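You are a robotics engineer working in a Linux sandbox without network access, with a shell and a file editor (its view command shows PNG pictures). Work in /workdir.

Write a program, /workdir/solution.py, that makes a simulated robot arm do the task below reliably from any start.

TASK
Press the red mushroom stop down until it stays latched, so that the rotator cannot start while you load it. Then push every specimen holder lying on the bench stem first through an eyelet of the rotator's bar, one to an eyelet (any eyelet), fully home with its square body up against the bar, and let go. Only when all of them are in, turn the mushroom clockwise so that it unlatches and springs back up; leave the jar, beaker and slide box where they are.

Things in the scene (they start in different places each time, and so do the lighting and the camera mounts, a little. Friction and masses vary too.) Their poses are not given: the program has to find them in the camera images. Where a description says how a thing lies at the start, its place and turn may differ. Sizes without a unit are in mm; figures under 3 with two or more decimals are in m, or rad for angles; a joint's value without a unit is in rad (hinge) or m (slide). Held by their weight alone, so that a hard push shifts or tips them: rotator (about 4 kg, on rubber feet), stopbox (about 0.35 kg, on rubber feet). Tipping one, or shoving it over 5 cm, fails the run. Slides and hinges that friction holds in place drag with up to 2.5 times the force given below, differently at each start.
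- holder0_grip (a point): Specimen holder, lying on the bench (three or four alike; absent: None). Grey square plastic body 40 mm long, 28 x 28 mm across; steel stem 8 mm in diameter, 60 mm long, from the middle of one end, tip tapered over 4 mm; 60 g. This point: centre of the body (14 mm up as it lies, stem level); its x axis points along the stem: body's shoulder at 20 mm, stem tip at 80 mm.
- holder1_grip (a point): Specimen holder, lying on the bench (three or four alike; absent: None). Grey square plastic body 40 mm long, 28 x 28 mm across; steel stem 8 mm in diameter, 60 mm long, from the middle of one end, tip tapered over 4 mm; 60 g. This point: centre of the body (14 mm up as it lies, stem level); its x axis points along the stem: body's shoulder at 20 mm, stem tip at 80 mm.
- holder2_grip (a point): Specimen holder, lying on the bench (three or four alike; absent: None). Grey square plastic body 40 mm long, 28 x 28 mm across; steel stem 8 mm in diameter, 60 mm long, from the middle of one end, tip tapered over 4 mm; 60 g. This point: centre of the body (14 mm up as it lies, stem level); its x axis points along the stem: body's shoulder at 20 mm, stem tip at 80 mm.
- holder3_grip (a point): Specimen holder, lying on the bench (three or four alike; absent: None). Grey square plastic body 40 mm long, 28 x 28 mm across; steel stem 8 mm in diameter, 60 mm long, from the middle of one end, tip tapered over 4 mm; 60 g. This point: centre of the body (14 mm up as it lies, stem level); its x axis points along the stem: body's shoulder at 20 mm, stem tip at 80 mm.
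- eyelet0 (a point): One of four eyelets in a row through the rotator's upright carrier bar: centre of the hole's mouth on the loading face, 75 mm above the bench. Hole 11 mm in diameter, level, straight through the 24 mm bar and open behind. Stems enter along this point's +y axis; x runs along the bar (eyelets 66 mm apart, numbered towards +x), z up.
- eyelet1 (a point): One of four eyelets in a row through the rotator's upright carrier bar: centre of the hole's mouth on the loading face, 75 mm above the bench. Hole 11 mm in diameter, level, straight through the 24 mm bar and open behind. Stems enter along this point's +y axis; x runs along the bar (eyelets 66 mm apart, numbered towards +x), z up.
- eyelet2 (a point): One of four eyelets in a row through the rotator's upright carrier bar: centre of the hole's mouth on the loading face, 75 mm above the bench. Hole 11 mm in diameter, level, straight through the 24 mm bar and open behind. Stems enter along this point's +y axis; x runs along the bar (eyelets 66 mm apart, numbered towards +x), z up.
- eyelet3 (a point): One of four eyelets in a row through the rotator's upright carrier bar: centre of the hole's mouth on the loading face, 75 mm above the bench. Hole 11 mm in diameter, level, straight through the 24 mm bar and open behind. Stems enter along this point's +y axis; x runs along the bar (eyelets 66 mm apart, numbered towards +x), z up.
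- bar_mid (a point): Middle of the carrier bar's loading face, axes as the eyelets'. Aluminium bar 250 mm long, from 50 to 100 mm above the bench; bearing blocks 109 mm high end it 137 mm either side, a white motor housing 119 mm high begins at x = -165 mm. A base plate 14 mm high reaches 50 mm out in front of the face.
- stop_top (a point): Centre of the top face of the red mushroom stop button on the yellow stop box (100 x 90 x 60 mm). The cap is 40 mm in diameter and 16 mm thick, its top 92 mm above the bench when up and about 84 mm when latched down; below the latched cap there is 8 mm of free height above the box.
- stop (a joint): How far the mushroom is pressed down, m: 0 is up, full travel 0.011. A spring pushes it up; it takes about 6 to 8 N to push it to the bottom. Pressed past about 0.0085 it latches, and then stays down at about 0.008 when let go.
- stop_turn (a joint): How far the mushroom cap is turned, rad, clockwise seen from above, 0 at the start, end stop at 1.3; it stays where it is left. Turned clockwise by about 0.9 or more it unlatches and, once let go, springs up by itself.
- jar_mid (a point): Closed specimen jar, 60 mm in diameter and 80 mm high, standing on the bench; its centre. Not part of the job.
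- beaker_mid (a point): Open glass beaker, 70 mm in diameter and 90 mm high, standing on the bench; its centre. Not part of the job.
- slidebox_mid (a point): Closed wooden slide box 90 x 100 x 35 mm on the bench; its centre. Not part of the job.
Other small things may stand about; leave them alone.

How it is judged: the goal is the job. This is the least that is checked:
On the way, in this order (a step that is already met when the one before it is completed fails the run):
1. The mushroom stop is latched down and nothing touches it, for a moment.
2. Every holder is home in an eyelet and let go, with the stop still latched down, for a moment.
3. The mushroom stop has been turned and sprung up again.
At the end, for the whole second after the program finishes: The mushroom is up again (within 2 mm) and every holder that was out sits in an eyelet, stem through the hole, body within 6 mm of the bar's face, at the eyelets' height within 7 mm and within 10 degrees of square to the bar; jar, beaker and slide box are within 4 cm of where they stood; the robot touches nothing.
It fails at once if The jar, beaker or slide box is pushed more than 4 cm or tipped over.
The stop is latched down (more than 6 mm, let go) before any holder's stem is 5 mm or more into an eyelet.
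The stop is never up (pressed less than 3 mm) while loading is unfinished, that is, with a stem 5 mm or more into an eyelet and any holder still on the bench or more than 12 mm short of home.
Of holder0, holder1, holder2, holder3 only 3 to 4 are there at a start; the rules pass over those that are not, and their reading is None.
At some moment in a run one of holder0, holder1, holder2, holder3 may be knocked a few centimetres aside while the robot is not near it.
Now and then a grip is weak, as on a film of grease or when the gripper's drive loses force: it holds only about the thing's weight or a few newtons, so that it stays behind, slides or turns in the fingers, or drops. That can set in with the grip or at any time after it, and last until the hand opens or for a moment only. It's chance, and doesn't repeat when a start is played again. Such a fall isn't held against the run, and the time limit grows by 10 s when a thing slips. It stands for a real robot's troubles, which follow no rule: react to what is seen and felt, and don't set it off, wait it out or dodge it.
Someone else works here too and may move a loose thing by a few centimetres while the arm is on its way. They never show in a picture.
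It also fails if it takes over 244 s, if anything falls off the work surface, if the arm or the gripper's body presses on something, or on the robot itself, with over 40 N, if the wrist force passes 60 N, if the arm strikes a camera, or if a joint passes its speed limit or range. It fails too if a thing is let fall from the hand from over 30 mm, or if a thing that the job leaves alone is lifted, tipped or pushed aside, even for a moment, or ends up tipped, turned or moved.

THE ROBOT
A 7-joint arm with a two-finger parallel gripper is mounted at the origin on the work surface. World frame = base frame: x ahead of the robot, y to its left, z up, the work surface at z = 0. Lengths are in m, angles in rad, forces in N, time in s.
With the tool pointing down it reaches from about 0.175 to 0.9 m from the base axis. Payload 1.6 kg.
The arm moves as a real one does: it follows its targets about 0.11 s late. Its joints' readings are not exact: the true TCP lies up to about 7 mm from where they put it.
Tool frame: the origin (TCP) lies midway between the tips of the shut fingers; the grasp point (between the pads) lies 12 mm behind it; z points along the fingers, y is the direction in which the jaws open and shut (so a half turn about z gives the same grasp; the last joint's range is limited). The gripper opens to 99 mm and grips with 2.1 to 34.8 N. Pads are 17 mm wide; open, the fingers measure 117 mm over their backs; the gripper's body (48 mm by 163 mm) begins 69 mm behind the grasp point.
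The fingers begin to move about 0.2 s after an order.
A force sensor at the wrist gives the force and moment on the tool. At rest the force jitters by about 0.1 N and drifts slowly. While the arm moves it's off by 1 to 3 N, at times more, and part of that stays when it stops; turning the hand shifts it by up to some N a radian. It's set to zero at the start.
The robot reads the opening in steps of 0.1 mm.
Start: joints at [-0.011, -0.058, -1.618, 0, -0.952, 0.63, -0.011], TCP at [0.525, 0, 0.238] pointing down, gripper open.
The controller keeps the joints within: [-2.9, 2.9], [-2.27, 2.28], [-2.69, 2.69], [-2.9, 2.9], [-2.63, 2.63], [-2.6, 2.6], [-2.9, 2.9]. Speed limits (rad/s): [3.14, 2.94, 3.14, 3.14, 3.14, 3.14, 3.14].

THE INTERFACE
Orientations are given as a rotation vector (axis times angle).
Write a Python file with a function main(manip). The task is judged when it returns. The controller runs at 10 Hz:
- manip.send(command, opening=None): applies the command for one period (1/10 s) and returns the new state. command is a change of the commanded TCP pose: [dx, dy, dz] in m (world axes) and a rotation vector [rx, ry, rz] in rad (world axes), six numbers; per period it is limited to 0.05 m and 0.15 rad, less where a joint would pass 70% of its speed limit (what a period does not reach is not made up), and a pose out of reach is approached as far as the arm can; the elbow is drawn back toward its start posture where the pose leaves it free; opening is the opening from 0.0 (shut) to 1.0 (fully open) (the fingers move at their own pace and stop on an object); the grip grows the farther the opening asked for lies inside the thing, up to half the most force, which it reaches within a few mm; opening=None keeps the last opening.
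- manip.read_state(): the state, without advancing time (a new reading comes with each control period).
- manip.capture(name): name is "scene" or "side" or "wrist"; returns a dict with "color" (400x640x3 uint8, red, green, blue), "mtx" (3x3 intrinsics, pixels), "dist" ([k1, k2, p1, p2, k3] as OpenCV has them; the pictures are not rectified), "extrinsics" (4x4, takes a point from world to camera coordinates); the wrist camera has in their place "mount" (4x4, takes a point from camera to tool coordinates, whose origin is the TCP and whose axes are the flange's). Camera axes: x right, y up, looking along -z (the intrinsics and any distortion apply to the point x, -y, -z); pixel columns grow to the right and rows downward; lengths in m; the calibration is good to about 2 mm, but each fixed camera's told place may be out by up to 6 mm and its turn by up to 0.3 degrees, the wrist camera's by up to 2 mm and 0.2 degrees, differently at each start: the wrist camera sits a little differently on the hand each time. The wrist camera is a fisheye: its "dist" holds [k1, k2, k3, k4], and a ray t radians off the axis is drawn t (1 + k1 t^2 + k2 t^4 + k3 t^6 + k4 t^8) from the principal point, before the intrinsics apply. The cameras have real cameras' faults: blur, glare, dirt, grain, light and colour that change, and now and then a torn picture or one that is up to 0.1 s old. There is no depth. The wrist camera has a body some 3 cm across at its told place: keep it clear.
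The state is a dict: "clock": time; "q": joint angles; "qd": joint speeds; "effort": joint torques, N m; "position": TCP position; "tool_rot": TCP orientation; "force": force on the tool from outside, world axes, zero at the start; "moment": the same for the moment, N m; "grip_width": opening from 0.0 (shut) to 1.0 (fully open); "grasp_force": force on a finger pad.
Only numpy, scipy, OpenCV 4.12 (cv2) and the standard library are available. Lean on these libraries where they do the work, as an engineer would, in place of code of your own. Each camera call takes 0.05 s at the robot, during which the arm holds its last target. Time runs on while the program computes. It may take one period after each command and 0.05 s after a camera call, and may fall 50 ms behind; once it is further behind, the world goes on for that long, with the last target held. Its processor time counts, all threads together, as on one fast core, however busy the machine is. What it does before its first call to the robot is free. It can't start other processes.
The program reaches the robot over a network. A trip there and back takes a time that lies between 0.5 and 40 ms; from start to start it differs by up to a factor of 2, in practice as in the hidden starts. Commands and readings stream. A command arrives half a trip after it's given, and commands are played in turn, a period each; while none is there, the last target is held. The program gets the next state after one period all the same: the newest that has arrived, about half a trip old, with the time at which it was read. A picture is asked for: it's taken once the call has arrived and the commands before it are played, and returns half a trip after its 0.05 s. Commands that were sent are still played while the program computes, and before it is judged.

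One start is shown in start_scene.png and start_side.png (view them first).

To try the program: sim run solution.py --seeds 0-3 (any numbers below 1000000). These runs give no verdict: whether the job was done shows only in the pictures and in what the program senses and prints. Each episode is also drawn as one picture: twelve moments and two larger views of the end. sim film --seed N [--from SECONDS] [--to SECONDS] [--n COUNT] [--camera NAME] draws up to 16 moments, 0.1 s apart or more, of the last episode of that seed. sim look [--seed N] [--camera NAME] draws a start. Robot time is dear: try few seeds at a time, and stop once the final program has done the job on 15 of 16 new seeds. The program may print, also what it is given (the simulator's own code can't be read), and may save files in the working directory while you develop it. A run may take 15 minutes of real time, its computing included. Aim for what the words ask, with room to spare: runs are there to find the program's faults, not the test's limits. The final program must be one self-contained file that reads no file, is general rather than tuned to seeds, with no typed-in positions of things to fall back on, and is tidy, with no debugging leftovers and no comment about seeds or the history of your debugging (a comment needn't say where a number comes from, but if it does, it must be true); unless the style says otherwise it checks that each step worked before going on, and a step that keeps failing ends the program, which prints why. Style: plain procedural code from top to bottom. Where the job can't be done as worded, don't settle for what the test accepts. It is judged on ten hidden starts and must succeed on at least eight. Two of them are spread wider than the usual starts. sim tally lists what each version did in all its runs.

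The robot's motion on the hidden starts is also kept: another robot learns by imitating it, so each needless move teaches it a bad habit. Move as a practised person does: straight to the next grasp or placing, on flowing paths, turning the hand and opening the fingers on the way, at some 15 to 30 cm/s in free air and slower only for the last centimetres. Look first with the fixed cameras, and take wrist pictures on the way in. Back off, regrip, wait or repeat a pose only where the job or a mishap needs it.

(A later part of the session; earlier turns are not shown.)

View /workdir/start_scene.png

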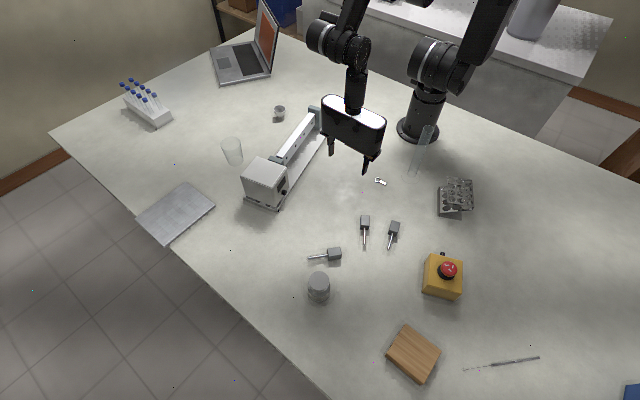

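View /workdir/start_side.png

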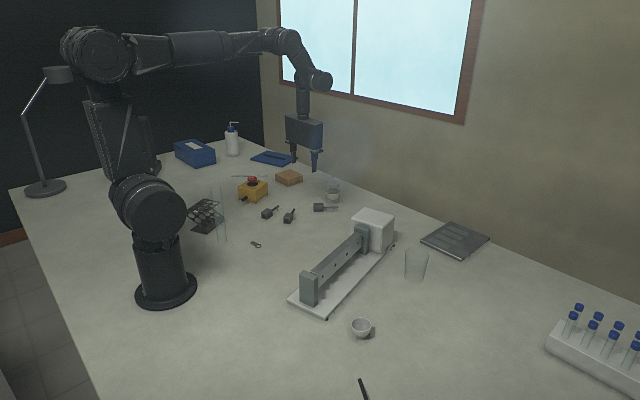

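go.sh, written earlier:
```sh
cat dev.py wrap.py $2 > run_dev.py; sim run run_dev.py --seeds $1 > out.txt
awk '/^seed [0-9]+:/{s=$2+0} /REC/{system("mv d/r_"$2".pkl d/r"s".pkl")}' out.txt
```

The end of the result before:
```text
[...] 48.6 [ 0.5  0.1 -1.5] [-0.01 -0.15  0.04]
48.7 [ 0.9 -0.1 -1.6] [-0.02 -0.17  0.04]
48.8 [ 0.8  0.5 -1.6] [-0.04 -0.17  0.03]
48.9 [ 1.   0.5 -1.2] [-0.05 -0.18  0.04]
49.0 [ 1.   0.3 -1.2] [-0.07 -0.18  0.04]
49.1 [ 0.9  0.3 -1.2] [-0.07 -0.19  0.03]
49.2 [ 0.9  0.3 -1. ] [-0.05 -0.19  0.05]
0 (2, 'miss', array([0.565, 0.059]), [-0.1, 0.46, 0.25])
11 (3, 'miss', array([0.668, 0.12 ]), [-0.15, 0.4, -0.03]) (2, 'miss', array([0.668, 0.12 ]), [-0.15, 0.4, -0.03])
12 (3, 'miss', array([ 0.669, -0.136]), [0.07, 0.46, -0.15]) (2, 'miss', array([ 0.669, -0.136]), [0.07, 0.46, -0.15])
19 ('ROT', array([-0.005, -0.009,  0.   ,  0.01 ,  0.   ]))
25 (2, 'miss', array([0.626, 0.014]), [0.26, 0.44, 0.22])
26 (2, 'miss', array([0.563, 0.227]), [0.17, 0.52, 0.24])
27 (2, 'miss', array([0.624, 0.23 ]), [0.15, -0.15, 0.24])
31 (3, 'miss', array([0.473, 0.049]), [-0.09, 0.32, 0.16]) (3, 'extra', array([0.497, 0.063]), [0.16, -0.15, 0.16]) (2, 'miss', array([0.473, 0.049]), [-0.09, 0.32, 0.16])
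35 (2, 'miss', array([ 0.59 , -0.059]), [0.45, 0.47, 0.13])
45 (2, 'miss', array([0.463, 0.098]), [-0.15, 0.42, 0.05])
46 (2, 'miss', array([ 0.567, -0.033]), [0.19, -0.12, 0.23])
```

```bash
cd /workdir; cat > t10.py <<'E'
from v import *
import t1
from u import load
G=pickle.load(open('d/G.pkl','rb'));O=pickle.load(open('d/t1.pkl','rb'));L=[]
for i,x in ((0,(.565,.059)),(11,(.668,.12)),(12,(.669,-.136)),(25,(.626,.014)),(26,(.563,.227)),(27,(.624,.23)),(31,(.473,.049)),(35,(.59,-.059)),(45,(.463,.098)),(46,(.567,-.033)),(3,(.68,.2))):
    d=load(i);W=[make_view(n,d[n][1],t1.tool(d['s']),.099) for n in('scene','side')] if i!=3 else [V(3,0),V(3,1)]
    p=min(G[i],key=lambda p:distance(p,x))
    for v in W:
        v=blank_out(v,frame(O[i][0]),ROTATOR[:4]);B=holder_blobs(v);b=min(B,key=lambda b:distance(b,p));f,s=fit_holder(v,b);q,s2=track_holder(v,p)
        print(i,v['name'],len(B),'blob %.0f fit %.0f %.2f sc %.2f ev %.2f | track %.2f %.2f'%(distance(b,q)*1e3,distance(f,q)*1e3,wrap(f[3]-q[3]),s,evidence(v,f),s2,evidence(v,q)))
        c=project(v['P'],p[:3]+.03*heading(p[3]));z=4
        im=cv2.warpAffine(br(v['color']),np.array([[z,0,100-z*c[0]],[0,z,100-z*c[1]]]),(200,200))
        for y in (project(v['P']@frame(f),holder_model(v,f)['points'])-c)*z+100:cv2.circle(im,tuple(np.round(y).astype(int).tolist()),0,(255,0,0))
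        L.append(im)
mos(L,8,'a')
E
python3 t10.py
```

View /workdir/pics/a.png

```text
0 scene 29 blob 6 fit 0 -0.00 sc 0.45 ev -0.13 | track 0.45 -0.10
0 side 30 blob 17 fit 0 -0.00 sc 0.68 ev 0.46 | track 0.67 0.46
11 scene 29 blob 3 fit 0 0.00 sc 0.51 ev -0.15 | track 0.51 -0.15
11 side 32 blob 19 fit 1 0.01 sc 0.59 ev 0.39 | track 0.59 0.40
12 scene 27 blob 22 fit 26 -3.12 sc 0.38 ev -0.15 | track 0.39 0.07
12 side 33 blob 19 fit 0 0.00 sc 0.66 ev 0.46 | track 0.66 0.46
25 scene 31 blob 26 fit 10 0.16 sc 0.42 ev -0.15 | track 0.45 0.26
25 side 32 blob 13 fit 0 0.01 sc 0.65 ev 0.44 | track 0.65 0.44
26 scene 28 blob 21 fit 2 -0.12 sc 0.43 ev -0.15 | track 0.50 0.17
26 side 31 blob 20 fit 0 -0.00 sc 0.61 ev 0.51 | track 0.61 0.52
27 scene 27 blob 6 fit 3 -0.05 sc 0.46 ev 0.05 | track 0.46 0.15
27 side 28 blob 25 fit 3 0.19 sc 0.51 ev 0.15 | track 0.47 -0.15
31 scene 30 blob 19 fit 18 -0.27 sc 0.45 ev 0.16 | track 0.43 -0.09
31 side 31 blob 17 fit 0 -0.01 sc 0.54 ev 0.31 | track 0.54 0.32
35 scene 25 blob 20 fit 15 0.09 sc 0.49 ev 0.09 | track 0.52 0.45
35 side 29 blob 23 fit 3 -0.02 sc 0.60 ev 0.52 | track 0.59 0.47
45 scene 31 blob 16 fit 0 0.00 sc 0.46 ev -0.15 | track 0.46 -0.15
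45 side 36 blob 15 fit 0 0.00 sc 0.63 ev 0.42 | track 0.63 0.42
46 scene 33 blob 3 fit 1 -0.00 sc 0.45 ev 0.18 | track 0.44 0.19
46 side 31 blob 16 fit 0 0.01 sc 0.41 ev -0.15 | track 0.41 -0.15
3 scene 27 blob 4 fit 2 0.01 sc 0.42 ev 0.26 | track 0.41 0.23
3 side 31 blob 26 fit 11 0.17 sc 0.58 ev 0.18 | track 0.52 -0.10
```

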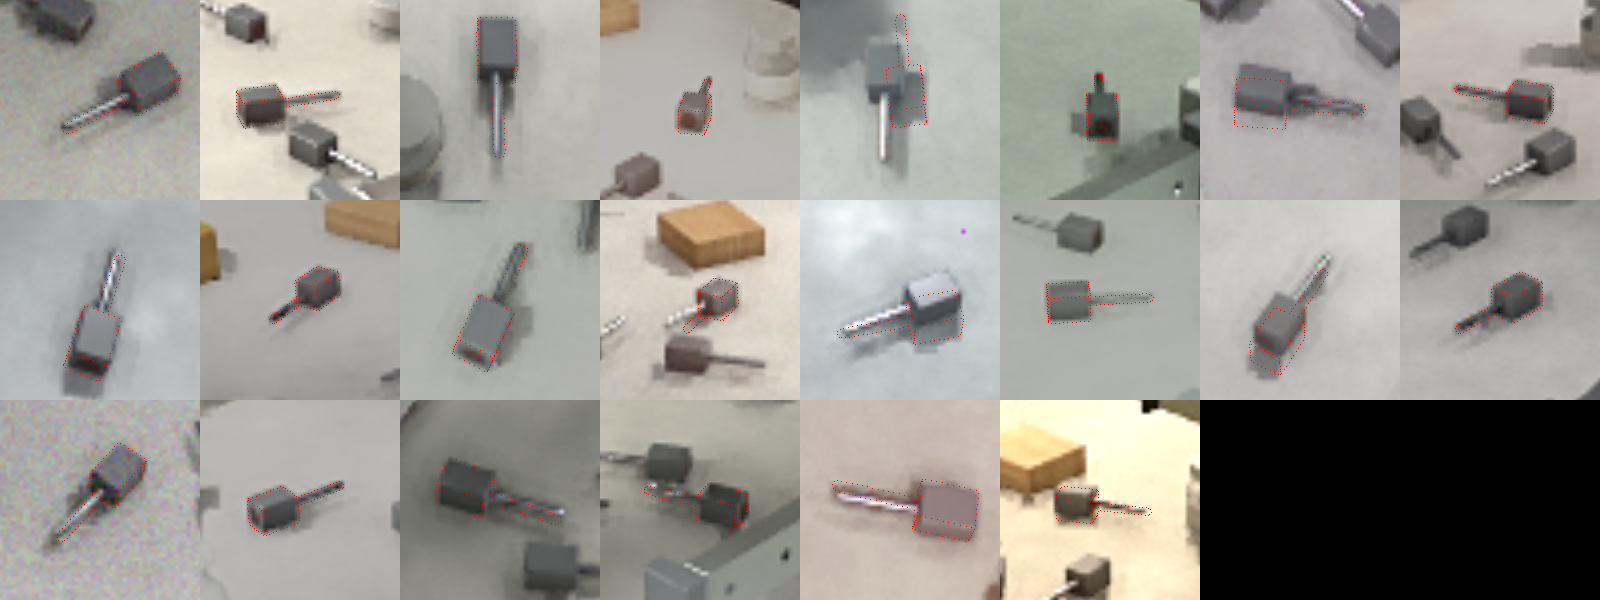

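```bash
cd /workdir; cat > ed.py <<'E'
s=open('dev.py').read()
def rep(a,b):
    global s
    assert a in s,a
    s=s.replace(a,b);open('dev.py','w').write(s)
def cut(a,b,new):
    global s
    i=s.index(a);j=s.index(b,i) if b else len(s);s=s[:i]+new+s[j:];open('dev.py','w').write(s)
E
python3 - <<'E'
from ed import *
rep('''    top_face = grid(''','''    rim[on_stem] *= np.sign(rim[on_stem].mean())        # a glinting stem is brighter than the bench
    top_face = grid(''')
rep('''0.5 * np.percentile(rim[shown], 25) - 0.5 * mottle - DOUBT[view["name"]], -0.15)''','''0.5 * weakest - 0.5 * mottle - DOUBT[view["name"]], -0.15)''')
rep('''    return max(outline +''','''    weakest = np.percentile(rim[shown & ~on_stem], 20)
    return max(outline +''')
rep("[4, 4, 0, 3, 0], 1,","[6, 6, 0, 3, 0], 1,")
E
cat > t11.py <<'E'
from v import *
import t1
from u import load
from multiprocessing import Pool
G=pickle.load(open('d/G.pkl','rb'));O=pickle.load(open('d/t1.pkl','rb'))
def job(i):
    d=load(i);R=O[i][0];W=[blank_out(make_view(n,d[n][1],t1.tool(d['s']),.099),frame(R),ROTATOR[:4]) for n in('scene','side','wrist')];rows=[]
    for k,v in enumerate(W):
        B=[b for b in holder_blobs(v) if apply(np.linalg.inv(frame(R)),b)[1]<0]
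        for n,b in enumerate(B):
            p,_=fit_holder(v,b);e=evidence(v,p)
            if e<-.14:continue
            E=[e if u is v else evidence(u,track_holder(u,p)[0]) for u in W]
            j=np.argmin([distance(p,q) for q in G[i]]);q=G[i][j]
            lab=1 if distance(p,q)<.025 and abs(wrap(p[3]-q[3]))<.35 else (.5 if distance(p,q)<.04 else 0)
            rows.append([i,j,k,n,lab,*E,*p[:2]])
    return rows
A=np.array(sum(Pool(4).map(job,range(48)),[]));np.save('d/A.npy',A)
S=A[:,5:8].sum(1)
T=sorted((max(S[(A[:,0]==i)&(A[:,1]==j)&(A[:,4]==1)],default=-1),i,j) for i in G for j in range(len(G[i])))
print(np.array(T[:8]).T)
S2=A[:,5:7].sum(1);print(np.array(sorted((max(S2[(A[:,0]==i)&(A[:,1]==j)&(A[:,4]==1)&(A[:,2]<2)],default=-1),i,j) for i in G for j in range(len(G[i])))[:8]).T)
F=A[A[:,4]<1];print(F[np.argsort(-F[:,5:8].sum(1))[:16]]);print([A[(A[:,4]==1)&(A[:,2]==k),3].max() for k in range(3)])
E
OMP_NUM_THREADS=1 python3 t11.py
```

```text
[[ 0.138  0.251  0.259  0.303  0.343  0.367  0.41   0.426]
 [ 3.    44.    13.     2.    27.    12.    46.    31.   ]
 [ 3.     2.     3.     3.     2.     2.     2.     3.   ]]
[[ 0.089  0.095  0.16   0.165  0.167  0.167  0.182  0.207]
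 [ 2.    44.    27.    24.     3.    13.    46.     3.   ]
 [ 3.     2.     2.     2.     3.     3.     2.     1.   ]]
[[27.     1.     1.     2.     0.5   -0.048  0.226  0.264  0.437  0.217]
 [ 0.     0.     1.     2.     0.5   -0.082  0.003  0.258  0.541 -0.028]
 [31.     3.     0.     2.     0.5    0.162 -0.15   0.163  0.497  0.063]
 [13.     1.     1.     4.     0.5    0.024 -0.025  0.125  0.645  0.073]
 [32.     2.     1.     2.     0.5    0.016 -0.018  0.122  0.607  0.104]
 [17.     3.     1.     2.     0.5    0.02  -0.099  0.127  0.661  0.01 ]
 [32.     2.     1.    24.     0.     0.     0.     0.016  0.591  0.253]
 [32.     2.     2.     2.     0.     0.     0.     0.015  0.602  0.248]
 [35.     2.     0.     9.     0.     0.     0.     0.     0.418  0.307]
 [10.     2.     0.     0.     0.     0.     0.     0.     0.412  0.435]
 [33.     2.     0.    16.     0.     0.     0.     0.     0.622  0.307]
 [ 5.     3.     0.     7.     0.     0.     0.     0.     0.796  0.313]
 [43.     2.     0.     0.     0.     0.     0.     0.     0.52   0.396]
 [ 0.     2.     0.    13.     0.     0.     0.     0.     0.784  0.393]
 [42.     2.     0.    18.     0.     0.     0.     0.     0.411  0.516]
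 [ 4.     1.     0.    11.     0.     0.     0.     0.     0.5    0.46 ]]
[np.float64(8.0), np.float64(20.0), np.float64(17.0)]
```

```bash
cd /workdir; python3 - <<'E'
from ed import *
cut('        for point in holder_blobs(view):','            if box_gap(apply(to_rotator','''        points = holder_blobs(view)
        points = [point for point in points[apply(to_rotator, points)[:, 1] < 0]
                  if near is None or any(distance(point, pose) < within for pose in near)]
        for point in points[:12]:
            if any(distance(point, pose) < 0.035 and sure > 0.25 for pose, sure in found):
                continue
''')
rep("if sure > -0.12:","if sure > -0.12 and sure != 0:")
rep("if sure > min(0.05 * len(views), 0.12):","if sure > 0.06:")
rep("distance(pose, other) > 0.028 for other in holders","distance(pose, other) > 0.045 for other in holders")
cut('def fit_held','def find_cap','''def fit_held(view, guess, pitch_span):
    """A held holder's pose near the guess, in the frame of a perfect grasp, and its match."""
    across = make_model(view, guess, crosswise_outline, BODY, 0.002)
    pose, score = refine(view, across, guess, [0.0005, 0, 0.001, 0, pitch_span / 7], [24, 0, 2, 0, 6], 3)
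    pose, _ = refine(view, holder_model(view, pose), pose, [0, 0.0002, 0, 0, 0], 20, 2, NO_SHADOW)
    return pose, score


def fit_seated(view, rotator, eyelet):
    """How far a released holder's shoulder is from the bar's face, and the match."""
    view = relative(view, frame(rotator))
    # Let go, the body sags until the stem bears on both ends of the hole.
    home = np.r_[EYELETS[eyelet] - [0, SHOULDER, 0.004], np.pi / 2, -0.12]
    bar = MM * np.array([[(23, -125, -22), (45, 125, 27)]])
    model = make_model(view, home, holder_outline, np.vstack([BODY, bar]), 0.003)
    model["is_rim"][:] = False          # the bar behind it may be the darker
    poses = home + grid([0.0006, 0.0004, 0, 0.02, 0], [4, 45, 0, 4, 0]) - [0, 0.014, 0, 0, 0]
    poses[:, 2] += (home[1] - poses[:, 1]) * home[4]
    scores = match(view, model, poses)
    TRACE("seated", view["name"], eyelet, (poses[scores.argmax()] - home) * 1000, scores.max())
    return home[1] - poses[scores.argmax(), 1], scores.max()


''')
rep('def eyelet_outline(eye):\n    """The rims of the eyelets\' mouths','def eyelet_outline(eye, loaded):\n    """The rims of the empty eyelets\' mouths')
rep('''    return [(mouth + a, mouth + b, True) for mouth in EYELETS + [0, BAR_DEPTH * behind, 0]
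            for a, b in zip(ring, ring[1:])]''','''    mouths = np.delete(EYELETS, loaded, axis=0) + [0, BAR_DEPTH * behind, 0]
    return [(mouth + a, mouth + b, True) for mouth in mouths for a, b in zip(ring, ring[1:])]''')
rep("def track_rotator(view, pose, span):","def track_rotator(view, pose, loaded):")
rep("by up to span","by up to a centimetre or so")
cut('    mouths = make_model','    return np.r_[apply(frame(pose), shift','''    shift, score = refine(view, body, origin, [0.002, MM, 0, 0.005, 0], [6, 14, 0, 5, 0], 3)
    if score < 0.04:
        return pose
    if len(loaded) < len(EYELETS):
        mouths = make_model(view, origin, lambda eye: eyelet_outline(eye, loaded), ROTATOR[1:], 0.0022)
        shifts = shift * [0, 1, 1, 1, 1] + grid([0.0004, 0.0004, 0.0007, 0.003, 0], [30, 2, 4, 1, 0])
        scores = match(view, mouths, shifts)
        if scores.max() > np.median(scores) + 0.08:
            shift = shifts[scores.argmax()]
        TRACE("bar", shift * 1000, score, scores.max(), np.median(scores))
''')
E
cat > t12.py <<'E'
from v import *
import re
for s in (1,2,3):
    rows=[];
    for t in rec(s)[2]:
        w=t.split();k=int(w[-1][1:])
        if w[1]=='in':rows.append([float(x) for x in w[2:7]])
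        if w[1]=='depth':
            r=np.array(rows);m=(r[:,1]>5)&(r[:,1]<40);rows=[]
            if m.any():print(s,'force ax/lat/up',r[m,2:].mean(0).round(1))
        if w[1]=='held':
            v=V(s,k);N=np.eye(4);N[:3,:3]=(POINTING_DOWN*Rotation.from_euler('z',float(w[2]))).as_matrix();N[2,3]=-.006;u=relative(v,v['tool']@N)
            a,sa=fit_held(u,np.array([0,0,-.0015,0,.025]),.11);b,sb=fit_held(u,np.array([0,0,-.0015,0,.35]),.18)
            print('  ',k,w[2][:1],(a*1e3)[[0,2,4]].round(1),'%.2f %.2f'%(sa,sb-sa),end='')
for s,R,ks in ((1,[.427,-.243,0,-2.91,0],((10,[2]),(37,[3]),(28-1,[0,1,2,3]))),(2,[.532,-.232,0,2.98,0],((10,[3]),(37,[1]),(21,[0,1,2,3]))),(3,[.45,-.313,0,-3.076,0],((26,[0]),(30,[0,1,2,3]),(28,[0,1,2,3]),(29,[0,1,2,3])))):
    for k,es in ks:
        v=V(s,k);R=np.array(R)
        r=track_rotator(v,R,[0,1,2,3]) if v['name']=='wrist' else refine(v,make_model(v,R,rotator_outline,ROTATOR,.008),R,[.002,.002,0,.006,0],[7,7,0,2,0])[0]
        print(s,k,v['name'],((r-R)*1e3).round(1),[tuple(np.round(np.multiply(fit_seated(v,r,e),[1e3,1]),2).tolist()) for e in es])
E
OMP_NUM_THREADS=1 python3 t12.py
```

```text
   7 0 [ -1.5  -2.1 -10.2] 0.72 -0.13   8 0 [ -1.5  -1.5 -53.6] 0.67 -0.22   9 0 [ -3.2  -4.5 -25.9] 0.70 -0.081 force ax/lat/up [ 0.3 -0.   0.2]
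   15 0 [-1.  -0.9  8.7] 0.75 -0.25   16 0 [ -1.5  -1.5 -53.6] 0.74 -0.28   17 0 [ -2.5  -3.5 -44.1] 0.68 -0.071 force ax/lat/up [ 0.3  0.2 -0.1]
   23 0 [ -0.2  -3.1 -25.9] 0.67 -0.18   24 0 [ -0.1  -1.5 -74.9] 0.70 -0.18   25 0 [ -0.8  -2.5 -65.5] 0.65 -0.041 force ax/lat/up [0.7 2.4 0.2]
   31 3 [ 2.1 -3.7 46.4] 0.67 -0.21   32 3 [ 2.3 -4.1 62.1] 0.53 -0.12   33 3 [  2.   -3.7 -49.8] 0.45 -0.07   34 3 [  1.7  -3.9 -31.6] 0.48 -0.061 force ax/lat/up [1.3 5.1 1.4]
   35 3 [ 2.3 -4.1 56.4] 0.57 -0.15   36 3 [ 2.3 -4.1 56.4] 0.54 -0.141 force ax/lat/up [ 0.9  1.6 -2.2]
   7 0 [-1.2 -1.9 18.7] 0.61 -0.08   8 0 [ -3.   -4.5 -37.9] 0.64 -0.20   9 0 [ -2.6  -3.7 -43.5] 0.63 -0.172 force ax/lat/up [0.5 1.3 0.9]
   16 3 [ 1.  -4.5 72.1] 0.57 -0.12   17 3 [  1.   -3.5 113. ] 0.47 -0.09   18 3 [  1.   -3.5 113. ] 0.47 -0.09   19 3 [ 1.7 -4.5 97.3] 0.47 -0.13   20 3 [ 1.7 -4.5 97.3] 0.47 -0.122 force ax/lat/up [1.1 0.8 3.8]
   26 0 [ -0.9  -1.5 -44.1] 0.57 -0.13   27 0 [ -2.5  -4.5 -32.2] 0.64 -0.23   28 0 [ -2.5  -4.5 -22.8] 0.63 -0.122 force ax/lat/up [ 0.3  0.2 -0.3]
   34 0 [-1.  -1.5 -2.7] 0.73 -0.28   35 0 [ -1.2  -0.5 -32.2] 0.45 -0.10   36 0 [ -2.   -4.5 -65.5] 0.54 -0.142 force ax/lat/up [ 0.3  0.  -0.1]
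   43 0 [ -5.2  -1.9 -63. ] 0.67 -0.20   44 0 [ -6.5  -3.9 -44.1] 0.64 -0.25   45 0 [ -6.5  -3.7 -41.6] 0.64 -0.172 force ax/lat/up [ 0.3  0.  -0. ]
   7 0 [  0.    0.7 -49.8] 0.51 -0.08   8 0 [-0.3 -1.7 -0.8] 0.70 -0.28   9 0 [-0.8 -2.1 19.3] 0.67 -0.093 force ax/lat/up [0.4 0.9 0.6]
   15 0 [ -1.2  -0.9 -37.9] 0.68 -0.26   16 0 [-1.  -1.1 -0.1] 0.78 -0.32   17 0 [-1.5 -1.9 15.6] 0.72 -0.163 force ax/lat/up [ 0.4 -0.4  0. ]
   23 3 [  2.2  -3.9 -37.9] 0.59 -0.08   24 3 [ 2.3 -4.1 62.1] 0.64 -0.12   25 3 [ 2.3 -4.1 62.1] 0.64 -0.113 force ax/lat/up [ 0.4 -0.1 -0.1]
1 10 wrist [-5.3  1.5  0.  -8.   0. ] [(1.2, 0.75)]
1 37 wrist [ 3.4 14.9  0.   2.   0. ] [(10.4, 0.33)]
1 27 scene [ 6.3  8.   0.  -4.6  0. ] [(1.2, 0.52), (0.4, 0.24), (2.0, 0.26), (27.6, 0.19)]
2 10 wrist [-1.6  2.7  0.   9.8  0. ] [(1.6, 0.65)]
2 37 wrist [-3.6  2.6  0.  10.   0. ] [(2.4, 0.5)]
2 21 scene [ 7.2 10.   0.  15.6  0. ] [(27.6, 0.16), (12.4, 0.1), (19.2, 0.06), (3.6, 0.1)]
3 26 wrist [-3.3  1.4  0.   9.8  0. ] [(2.4, 0.47)]
3 30 wrist [-0.8  1.   0.  -1.2  0. ] [(2.8, 0.61), (4.0, 0.44), (3.6, 0.58), (17.6, 0.2)]
3 28 scene [10.   6.   0.  -1.4  0. ] [(2.4, 0.46), (2.8, 0.35), (2.8, 0.41), (9.2, 0.28)]
3 29 side [  2.    0.3   0.  -19.1   0. ] [(4.4, 0.55), (1.6, 0.49), (1.6, 0.45), (30.4, 0.25)]
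```

```bash
cd /workdir; python3 - <<'E'
from ed import *
rep('"""Centre and radius of the red cap\'s top, taken to be at the given height; None if unseen."""','"""Centre and rim of the red cap, its top taken to be at the given height; None if unseen."""')
rep("height], radius * MM)","height], rim * MM)")
rep('TRACE("cap", cap, error, seen[1])','TRACE("cap", cap, error)')
cut('def release_stop','# ------','''def reach_round_cap(cap, rotator):
    """Lower the open fingers on either side of the latched cap, with wrist room left to turn it."""
    azimuth = np.arctan2(cap[1], cap[0])
    yaw = np.clip(goal()[3], azimuth - WRIST_RANGE + CAP_TURN + 0.1, azimuth + WRIST_RANGE - 0.1)
    for _ in range(3):
        cap = hover_over_cap(cap, yaw, max(cruise_height(cap, rotator), CAP_UP + 0.035), CAP_OPENING)
        plan(at_height(goal(), CAP_GRIP_HEIGHT), overlap=2, speed=0.08)
        if play(guard=6.0):
            step()
            return cap
    give_up("the fingers do not get round the stop's cap")


def cap_edge():
    """How far behind the hand the cap's edge seems to lie; as the cap rises, this grows."""
    for _ in range(4):
        seen = find_cap(look("wrist"), CAP_LATCHED)
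        if seen:
            return ((hand()[:2] - seen[1]) @ heading(hand()[3])[:2]).max()
    give_up("cannot make out the stop's cap")


def turn_cap():
    """Grip the cap, turn it clockwise and let go; returns whether it has sprung up."""
    latched_edge, unloaded = cap_edge(), force()[2]
    if abs(set_fingers(0.0) - 2 * CAP_RADIUS) < 0.004:
        # The light box would turn with the cap unless it is pressed onto the bench.
        while force()[2] - unloaded < 7.0 and arm["target"][2] > CAP_GRIP_HEIGHT - 0.008:
            step([0, 0, -0.001, 0])
        TRACE("cap grip", grip_width(), force(), hand())
        plan(goal() - [0, 0, 0, CAP_TURN])
        play(guard=20.0, while_true=lambda: abs(arm["state"]["moment"][2]) < 0.5)
        TRACE("turned", grip_width(), force(), arm["state"]["moment"])
    set_fingers(CAP_OPENING)
    for _ in range(4):
        step()
        rise = cap_edge() - latched_edge
        TRACE("sprung", rise)
        if rise > 0.0035:
            return True
    return False


''')
rep('''def hover_over_cap(cap, yaw, height):''','def hover_over_cap(cap, yaw, height, opening):')
rep('''    play_freely(leave=2)
    for _ in range(5):''','''    play_freely(leave=12)
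    arm["opening"] = opening
    play_freely(leave=2)
    for _ in range(5):''')
rep('''    arm["opening"] = 0.0
    for _ in range(3):
        cap = hover_over_cap(cap, goal()[3], CAP_UP + 0.055)''','''    for _ in range(3):
        cap = hover_over_cap(cap, goal()[3], CAP_UP + 0.055, 0.0)''')
rep("if error < 0.004:","if error < 0.012:")
rep("0.062, 0.071, 1.15","0.062, 0.072, 1.15")
cut('def held_offset','def set_down','''def grasp_view(view, flip):
    """A wrist view in the coordinates of a perfectly grasped holder."""
    holder = np.eye(4)
    holder[:3, :3] = (POINTING_DOWN * Rotation.from_euler("z", flip)).as_matrix()
    holder[2, 3] = GRIP_HEIGHT - HALF_BODY
    return relative(view, view["tool"] @ holder)


def check_grip(flip):
    """A wrist view and the held holder's offset from a perfect grasp: None if it has tipped or gone."""
    for _ in range(2):                  # a bad finding gets a second look
        view = look("wrist")
        offset, level = fit_held(grasp_view(view, flip), np.array([0, 0, -0.0015, 0, 0.025]), 0.11)
        _, tipped = fit_held(grasp_view(view, flip), np.array([0, 0, -0.0015, 0, 0.35]), 0.18)
        TRACE("held", flip, offset * 1000, level, tipped, grip_width(), arm["state"]["grasp_force"])
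        if is_holding() and level > max(tipped, 0.33):
            return view, offset
    return view, None


''')
rep('''            now = check_grip(flip)[1]
            slid = depth if now is None else offset[0] - now[0]
            if slid > 0.004:
                break''','''            looked = True
            if has_slid_back(grasp_view(look("wrist"), flip), offset):
                break''')
rep("unloaded, slid = force(), None","unloaded, looked = force(), False");rep("depth > 0.009 and slid is None","depth > 0.011 and not looked")
rep('def set_down','''def has_slid_back(view, offset):
    """Whether the held holder's body has clearly moved back from where it was in the fingers."""
    ends = make_model(view, offset, lambda eye: [edge for edge in crosswise_outline(eye)[:-1] if edge[2]],
                      BODY, 0.002)
    shifts = grid([0.0004, 0, 0, 0, 0], [20, 0, 0, 0, 0]) - [0.006, 0, 0, 0, 0]
    scores = match(view, ends, offset + shifts)
    back = shifts[:, 0] < -0.004
    TRACE("slid", scores[back].max(), scores[~back].max())
    return scores[back].max() > scores[~back].max() + 0.15


def set_down''')
rep("def insert(rotator, eyelet, flip, aims):","def insert(rotator, eyelet, flip, loaded, aims):")
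rep('''and push it home."""
    for along''','''and push it home.

    Returns how deep the stem went, or None if it would not go in.
    """
    for along''')
rep('''        if offset is None:
            return False
        if not flip''','''        if offset is None:
            return None
        if not flip''')
rep("track_rotator(view, rotator, 0.012)","track_rotator(view, rotator, loaded)")
cut('''            return True
        plan(start, speed=0.1)''','def resting_place','''            # Where the hand has ended up along the bar is where the eyelet is.
            found = apply(np.linalg.inv(frame(rotator)), hand()[:3])[0] - EYELETS[eyelet, 0]
            rotator[:3] += found * heading(rotator[3])
            TRACE("found", found)
            return depth
        plan(start, speed=0.1)
        play()
    return None


def reseat(rotator, eyelet):
    """Look down on a loaded holder and push it home if it is short; False if the eyelet is empty."""
    along, inward = EYELETS[eyelet, 0], np.r_[heading(rotator[3] + np.pi / 2), 0]
    flip = nearest_flip(rotator)
    for _ in range(4):
        above = facing_bar(rotator, along, SHOULDER, 0.14, flip)
        travel(above, above[2])
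        play_freely(leave=4)
        arm["opening"] = HOLDER_OPENING
        play_freely()
        step()
        step()
        view = look("wrist")
        bar = track_rotator(view, rotator, range(len(EYELETS)))
        bar[:3] += ((rotator - bar)[:3] @ heading(bar[3])) * heading(bar[3])
        gap, score = fit_seated(view, bar, eyelet)
        if score < 0.28 or gap < 0.0045:
            return score >= 0.28
        sag = 0.003 + 0.12 * gap
        plan(facing_bar(rotator, along, SHOULDER + gap, LOAD_HEIGHT - sag, flip), speed=0.12)
        if play(guard=6.0):
            set_fingers(0.0)
            plan(goal() + (gap + 0.003) * (inward + [0, 0, 0.12, 0]), speed=0.02)
            play(guard=5.0)
            set_fingers(HOLDER_OPENING)
    give_up("a holder does not stay home in its eyelet")


def looks_seated(views, rotator, eyelet):
    """Whether the fixed cameras show a holder home in this eyelet."""
    gaps = []
    for view in views:
        model = make_model(view, rotator, rotator_outline, ROTATOR, 0.012)
        bar, _ = refine(view, model, rotator, [0.002, 0.002, 0, 0.006, 0], [8, 8, 0, 1, 0])
        gap, score = fit_seated(view, bar, eyelet)
        if score > 0.3:
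            gaps.append(gap)
    return min(gaps, default=np.inf) < 0.0045


''')
rep('''    flip = min((0, np.pi), key=lambda f: abs(load_pose(rotator, 0, f)[3] - goal()[3]))
''','    flip = nearest_flip(rotator)\n')
rep('def wrist_room','''def nearest_flip(rotator):
    """The way of facing the bar that takes the least turning from here."""
    return min((0, np.pi), key=lambda flip: abs(load_pose(rotator, 0, flip)[3] - goal()[3]))


def wrist_room''')
cut('    elif not insert(','    if is_holding() or','''    else:
        depth = insert(rotator, eyelet, flip, loaded, aims)
        if depth is not None:
            felt_home = is_holding() and abs(depth - TIP + SHOULDER) < 0.004
            set_fingers(HOLDER_OPENING)
            return None if felt_home or reseat(rotator, eyelet) else "the holder is not in its eyelet"
        trouble = "the holder slipped at the eyelet or would not go in"
''')
rep('''def load_all(holders, rotator):
    loaded, mishaps = [], 0''','''def load_all(holders, rotator, loaded):
    """Load the holders one by one, adding the eyelets used to the list of loaded ones."""
    mishaps = 0''')
cut('''            if len(loaded) < len(EYELETS):
                views = [look''','def main','''            if holders:
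                views = [look(name) for name in ("scene", "side")]
                holders = update_holders(holders, views, rotator, loaded, anywhere=False)


def finish(holders, rotator, cap):
    """Load the holders; release the stop only once a look back shows that all of them are home."""
    loaded, seen_close, turns = [], [], 0
    for _ in range(8):
        load_all(holders, rotator, loaded)
        cap = reach_round_cap(cap, rotator)
        views = [look(name) for name in ("scene", "side")]
        doubtful = [eyelet for eyelet in loaded
                    if eyelet not in seen_close and not looks_seated(views, rotator, eyelet)]
        for eyelet in doubtful:
            if reseat(rotator, eyelet):
                seen_close.append(eyelet)
            else:
                loaded.remove(eyelet)
        holders = update_holders([], views, rotator, loaded, anywhere=True)
        if doubtful or holders:
            continue
        if len(loaded) < FEWEST_HOLDERS:
            give_up(f"only {len(loaded)} holders could be found")
        if turn_cap():
            plan(at_height(goal(), CAP_UP + 0.035))
            play_freely()
            return
        turns += 1
        if turns == 4:
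            give_up("the stop does not spring up")
        print("Trying again: the stop has not sprung up")
    give_up("the loading does not get finished")


''')
rep('''        load_all(holders, rotator)
        release_stop(cap, rotator)
''','        finish(holders, rotator, cap)\n')
rep("find_rotator(views)[0], 0.012)","find_rotator(views), [])")
rep("    return best[::-1]\n","    return best[1] if best[0] > 0.2 else give_up(\"no rotator in sight\")\n")
rep('''    seen = find_holders(views, rotator, loaded, None''','''    if len(loaded) == len(EYELETS):
        return []
    seen = find_holders(views, rotator, loaded, None''')
E
sed -i 's/_pk.dump((_log,_pics,_tr)/_pk.dump((_log,_pics[:90],_tr)/' wrap.py
cat > sm.sh <<'E'
grep -E "^seed [0-9]+:|peaks|Trying|Stopped|Done|Error|Traceback|BUMP|File|start |sprung|HOOK" out.txt | sed 's/peaks (forces.*limit)://; s/ of it while the program computed//' | cut -c1-220
E
time bash go.sh 2-4; bash sm.sh; grep -E "cap grip|turned|seated|slid|found|depth" out.txt | cut -c1-110 | head -90
```

```text
seed 2: ran (52.09 s, 0.91 s)
   {'wrist_N': 20.46, 'joint_speed': 0.43}; upsets: ['stopbox was moved 19 mm at 2.3 s', 'holder3 knocked at 47.8 s']
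    0.00 start [ 0.532 -0.234  0.     2.983  0.   ] 4 #2
    50.04 sprung 0.004487 #36
    Done: all holders are loaded and the stop is released.
seed 3: ran (41.54 s, 1.16 s)
   {'wrist_N': 22.8, 'joint_speed': 0.41}; upsets: ['stopbox was moved 25 mm at 1.9 s', 'holder3 knocked at 29.9 s']
    0.00 start [ 0.458 -0.314  0.    -3.071  0.   ] 3 #2
    39.49 sprung 0.00649 #28
    Done: all holders are loaded and the stop is released.
seed 4: ran (42.13 s, 0.97 s)
   {'wrist_N': 22.51, 'joint_speed': 0.42}
    0.00 start [ 0.568 -0.216  0.     2.986  0.   ] 3 #2
    40.08 sprung 0.003501 #27
    Done: all holders are loaded and the stop is released.
    12.06 slid 0.1256 0.7491 #9
    13.11 depth 0.0586 #9
    13.11 found -0.0002397 #9
    22.00 slid 0.07782 0.4497 #16
    23.25 depth 0.06193 #16
    23.25 found 0.00027 #16
    31.51 slid 0.1217 0.7311 #23
    32.46 depth 0.05757 #23
    32.46 found -0.0003312 #23
    40.57 slid 0.1224 0.7352 #30
    42.02 depth 0.06571 #30
    42.02 found -0.0002004 #30
    43.32 seated wrist 0 [ 0.6   -2.4   -0.288  0.     0.   ] 0.7137 #31
    46.92 seated scene 3 [  1.2  -2.8  -0.3 -20.    0. ] 0.4572 #34
    46.92 seated side 3 [ -1.8  -3.6  -0.4 -80.    0. ] 0.5368 #34
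    46.92 seated scene 1 [  2.4  -1.2  -0.1 -20.    0. ] 0.4635 #34
    46.92 seated side 1 [ -0.6  -6.4  -0.8 -80.    0. ] 0.5728 #34
    46.92 seated scene 2 [  1.2  -1.6  -0.2 -20.    0. ] 0.4396 #34
    46.92 seated side 2 [ -2.4  -8.   -1.  -80.    0. ] 0.5516 #34
    46.92 seated scene 0 [ 2.4   -1.2   -0.144  0.     0.   ] 0.479 #34
    46.92 seated side 0 [ -1.2 -10.8  -1.3 -80.    0. ] 0.4639 #34
    48.24 cap grip 0.03909 [-4.1 -3.9 15.9] [ 0.43   0.364  0.068 -0.848] #35
    49.54 turned 0.0392 [-1.4 -5.9 15.1] [-1.127  0.169  0.119] #35
    12.97 slid 0.3347 0.7793 #9
    14.03 depth 0.05931 #9
    14.03 found -0.0002942 #9
    20.93 slid 0.3727 0.7841 #16
    22.08 depth 0.05931 #16
    22.08 found -2.586e-05 #16
    30.59 slid 0.1451 0.8268 #23
    31.74 depth 0.06005 #23
    31.74 found -8.978e-05 #23
    36.10 seated scene 1 [  2.4  -2.8  -0.3 -60.    0. ] 0.4372 #26
    36.10 seated side 1 [  2.4  -3.2  -0.4 -40.    0. ] 0.4829 #26
    36.10 seated scene 2 [  2.4  -2.8  -0.3 -40.    0. ] 0.456 #26
    36.10 seated side 2 [-1.2 -5.6 -0.7 80.   0. ] 0.4588 #26
    36.10 seated scene 0 [  2.4  -2.4  -0.3 -40.    0. ] 0.4541 #26
    36.10 seated side 0 [ 2.4 -3.2 -0.4 80.   0. ] 0.558 #26
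    37.69 cap grip 0.03909 [-4.3 -3.3 17.1] [0.34  0.358 0.068 1.635] #27
    38.99 turned 0.03909 [-8.6 -1.8 21. ] [-0.419  1.46   0.136] #27
    12.89 slid 0.1676 0.7912 #8
    13.94 depth 0.05878 #8
    13.94 found -0.0002151 #8
    21.83 slid 0.1262 0.56 #15
    22.78 depth 0.0573 #15
    22.78 found -0.0001637 #15
    31.20 slid 0.1568 0.7956 #22
    32.25 depth 0.05859 #22
    32.25 found -0.0003339 #22
    36.70 seated scene 3 [1.2 0.  0.  0.  0. ] 0.5387 #25
    36.70 seated side 3 [-2.4 -4.  -0.5 20.   0. ] 0.5316 #25
    36.70 seated scene 1 [ -0.6   0.4   0.  -20.    0. ] 0.4305 #25
    36.70 seated side 1 [-1.2 -4.  -0.5 40.   0. ] 0.5434 #25
    36.70 seated scene 2 [  0.   0.   0. -20.   0.] 0.5187 #25
    36.70 seated side 2 [-2.4 -4.8 -0.6 20.   0. ] 0.5473 #25
    38.27 cap grip 0.03909 [-2.1 -2.2 14.4] [ 0.446  0.476  0.069 -0.73 ] #26
    39.58 turned 0.03909 [-7.9 -3.5 20.2] [-0.68   1.451  0.144] #26

real	4m47.396s
user	0m0.095s
sys	0m0.054s
```

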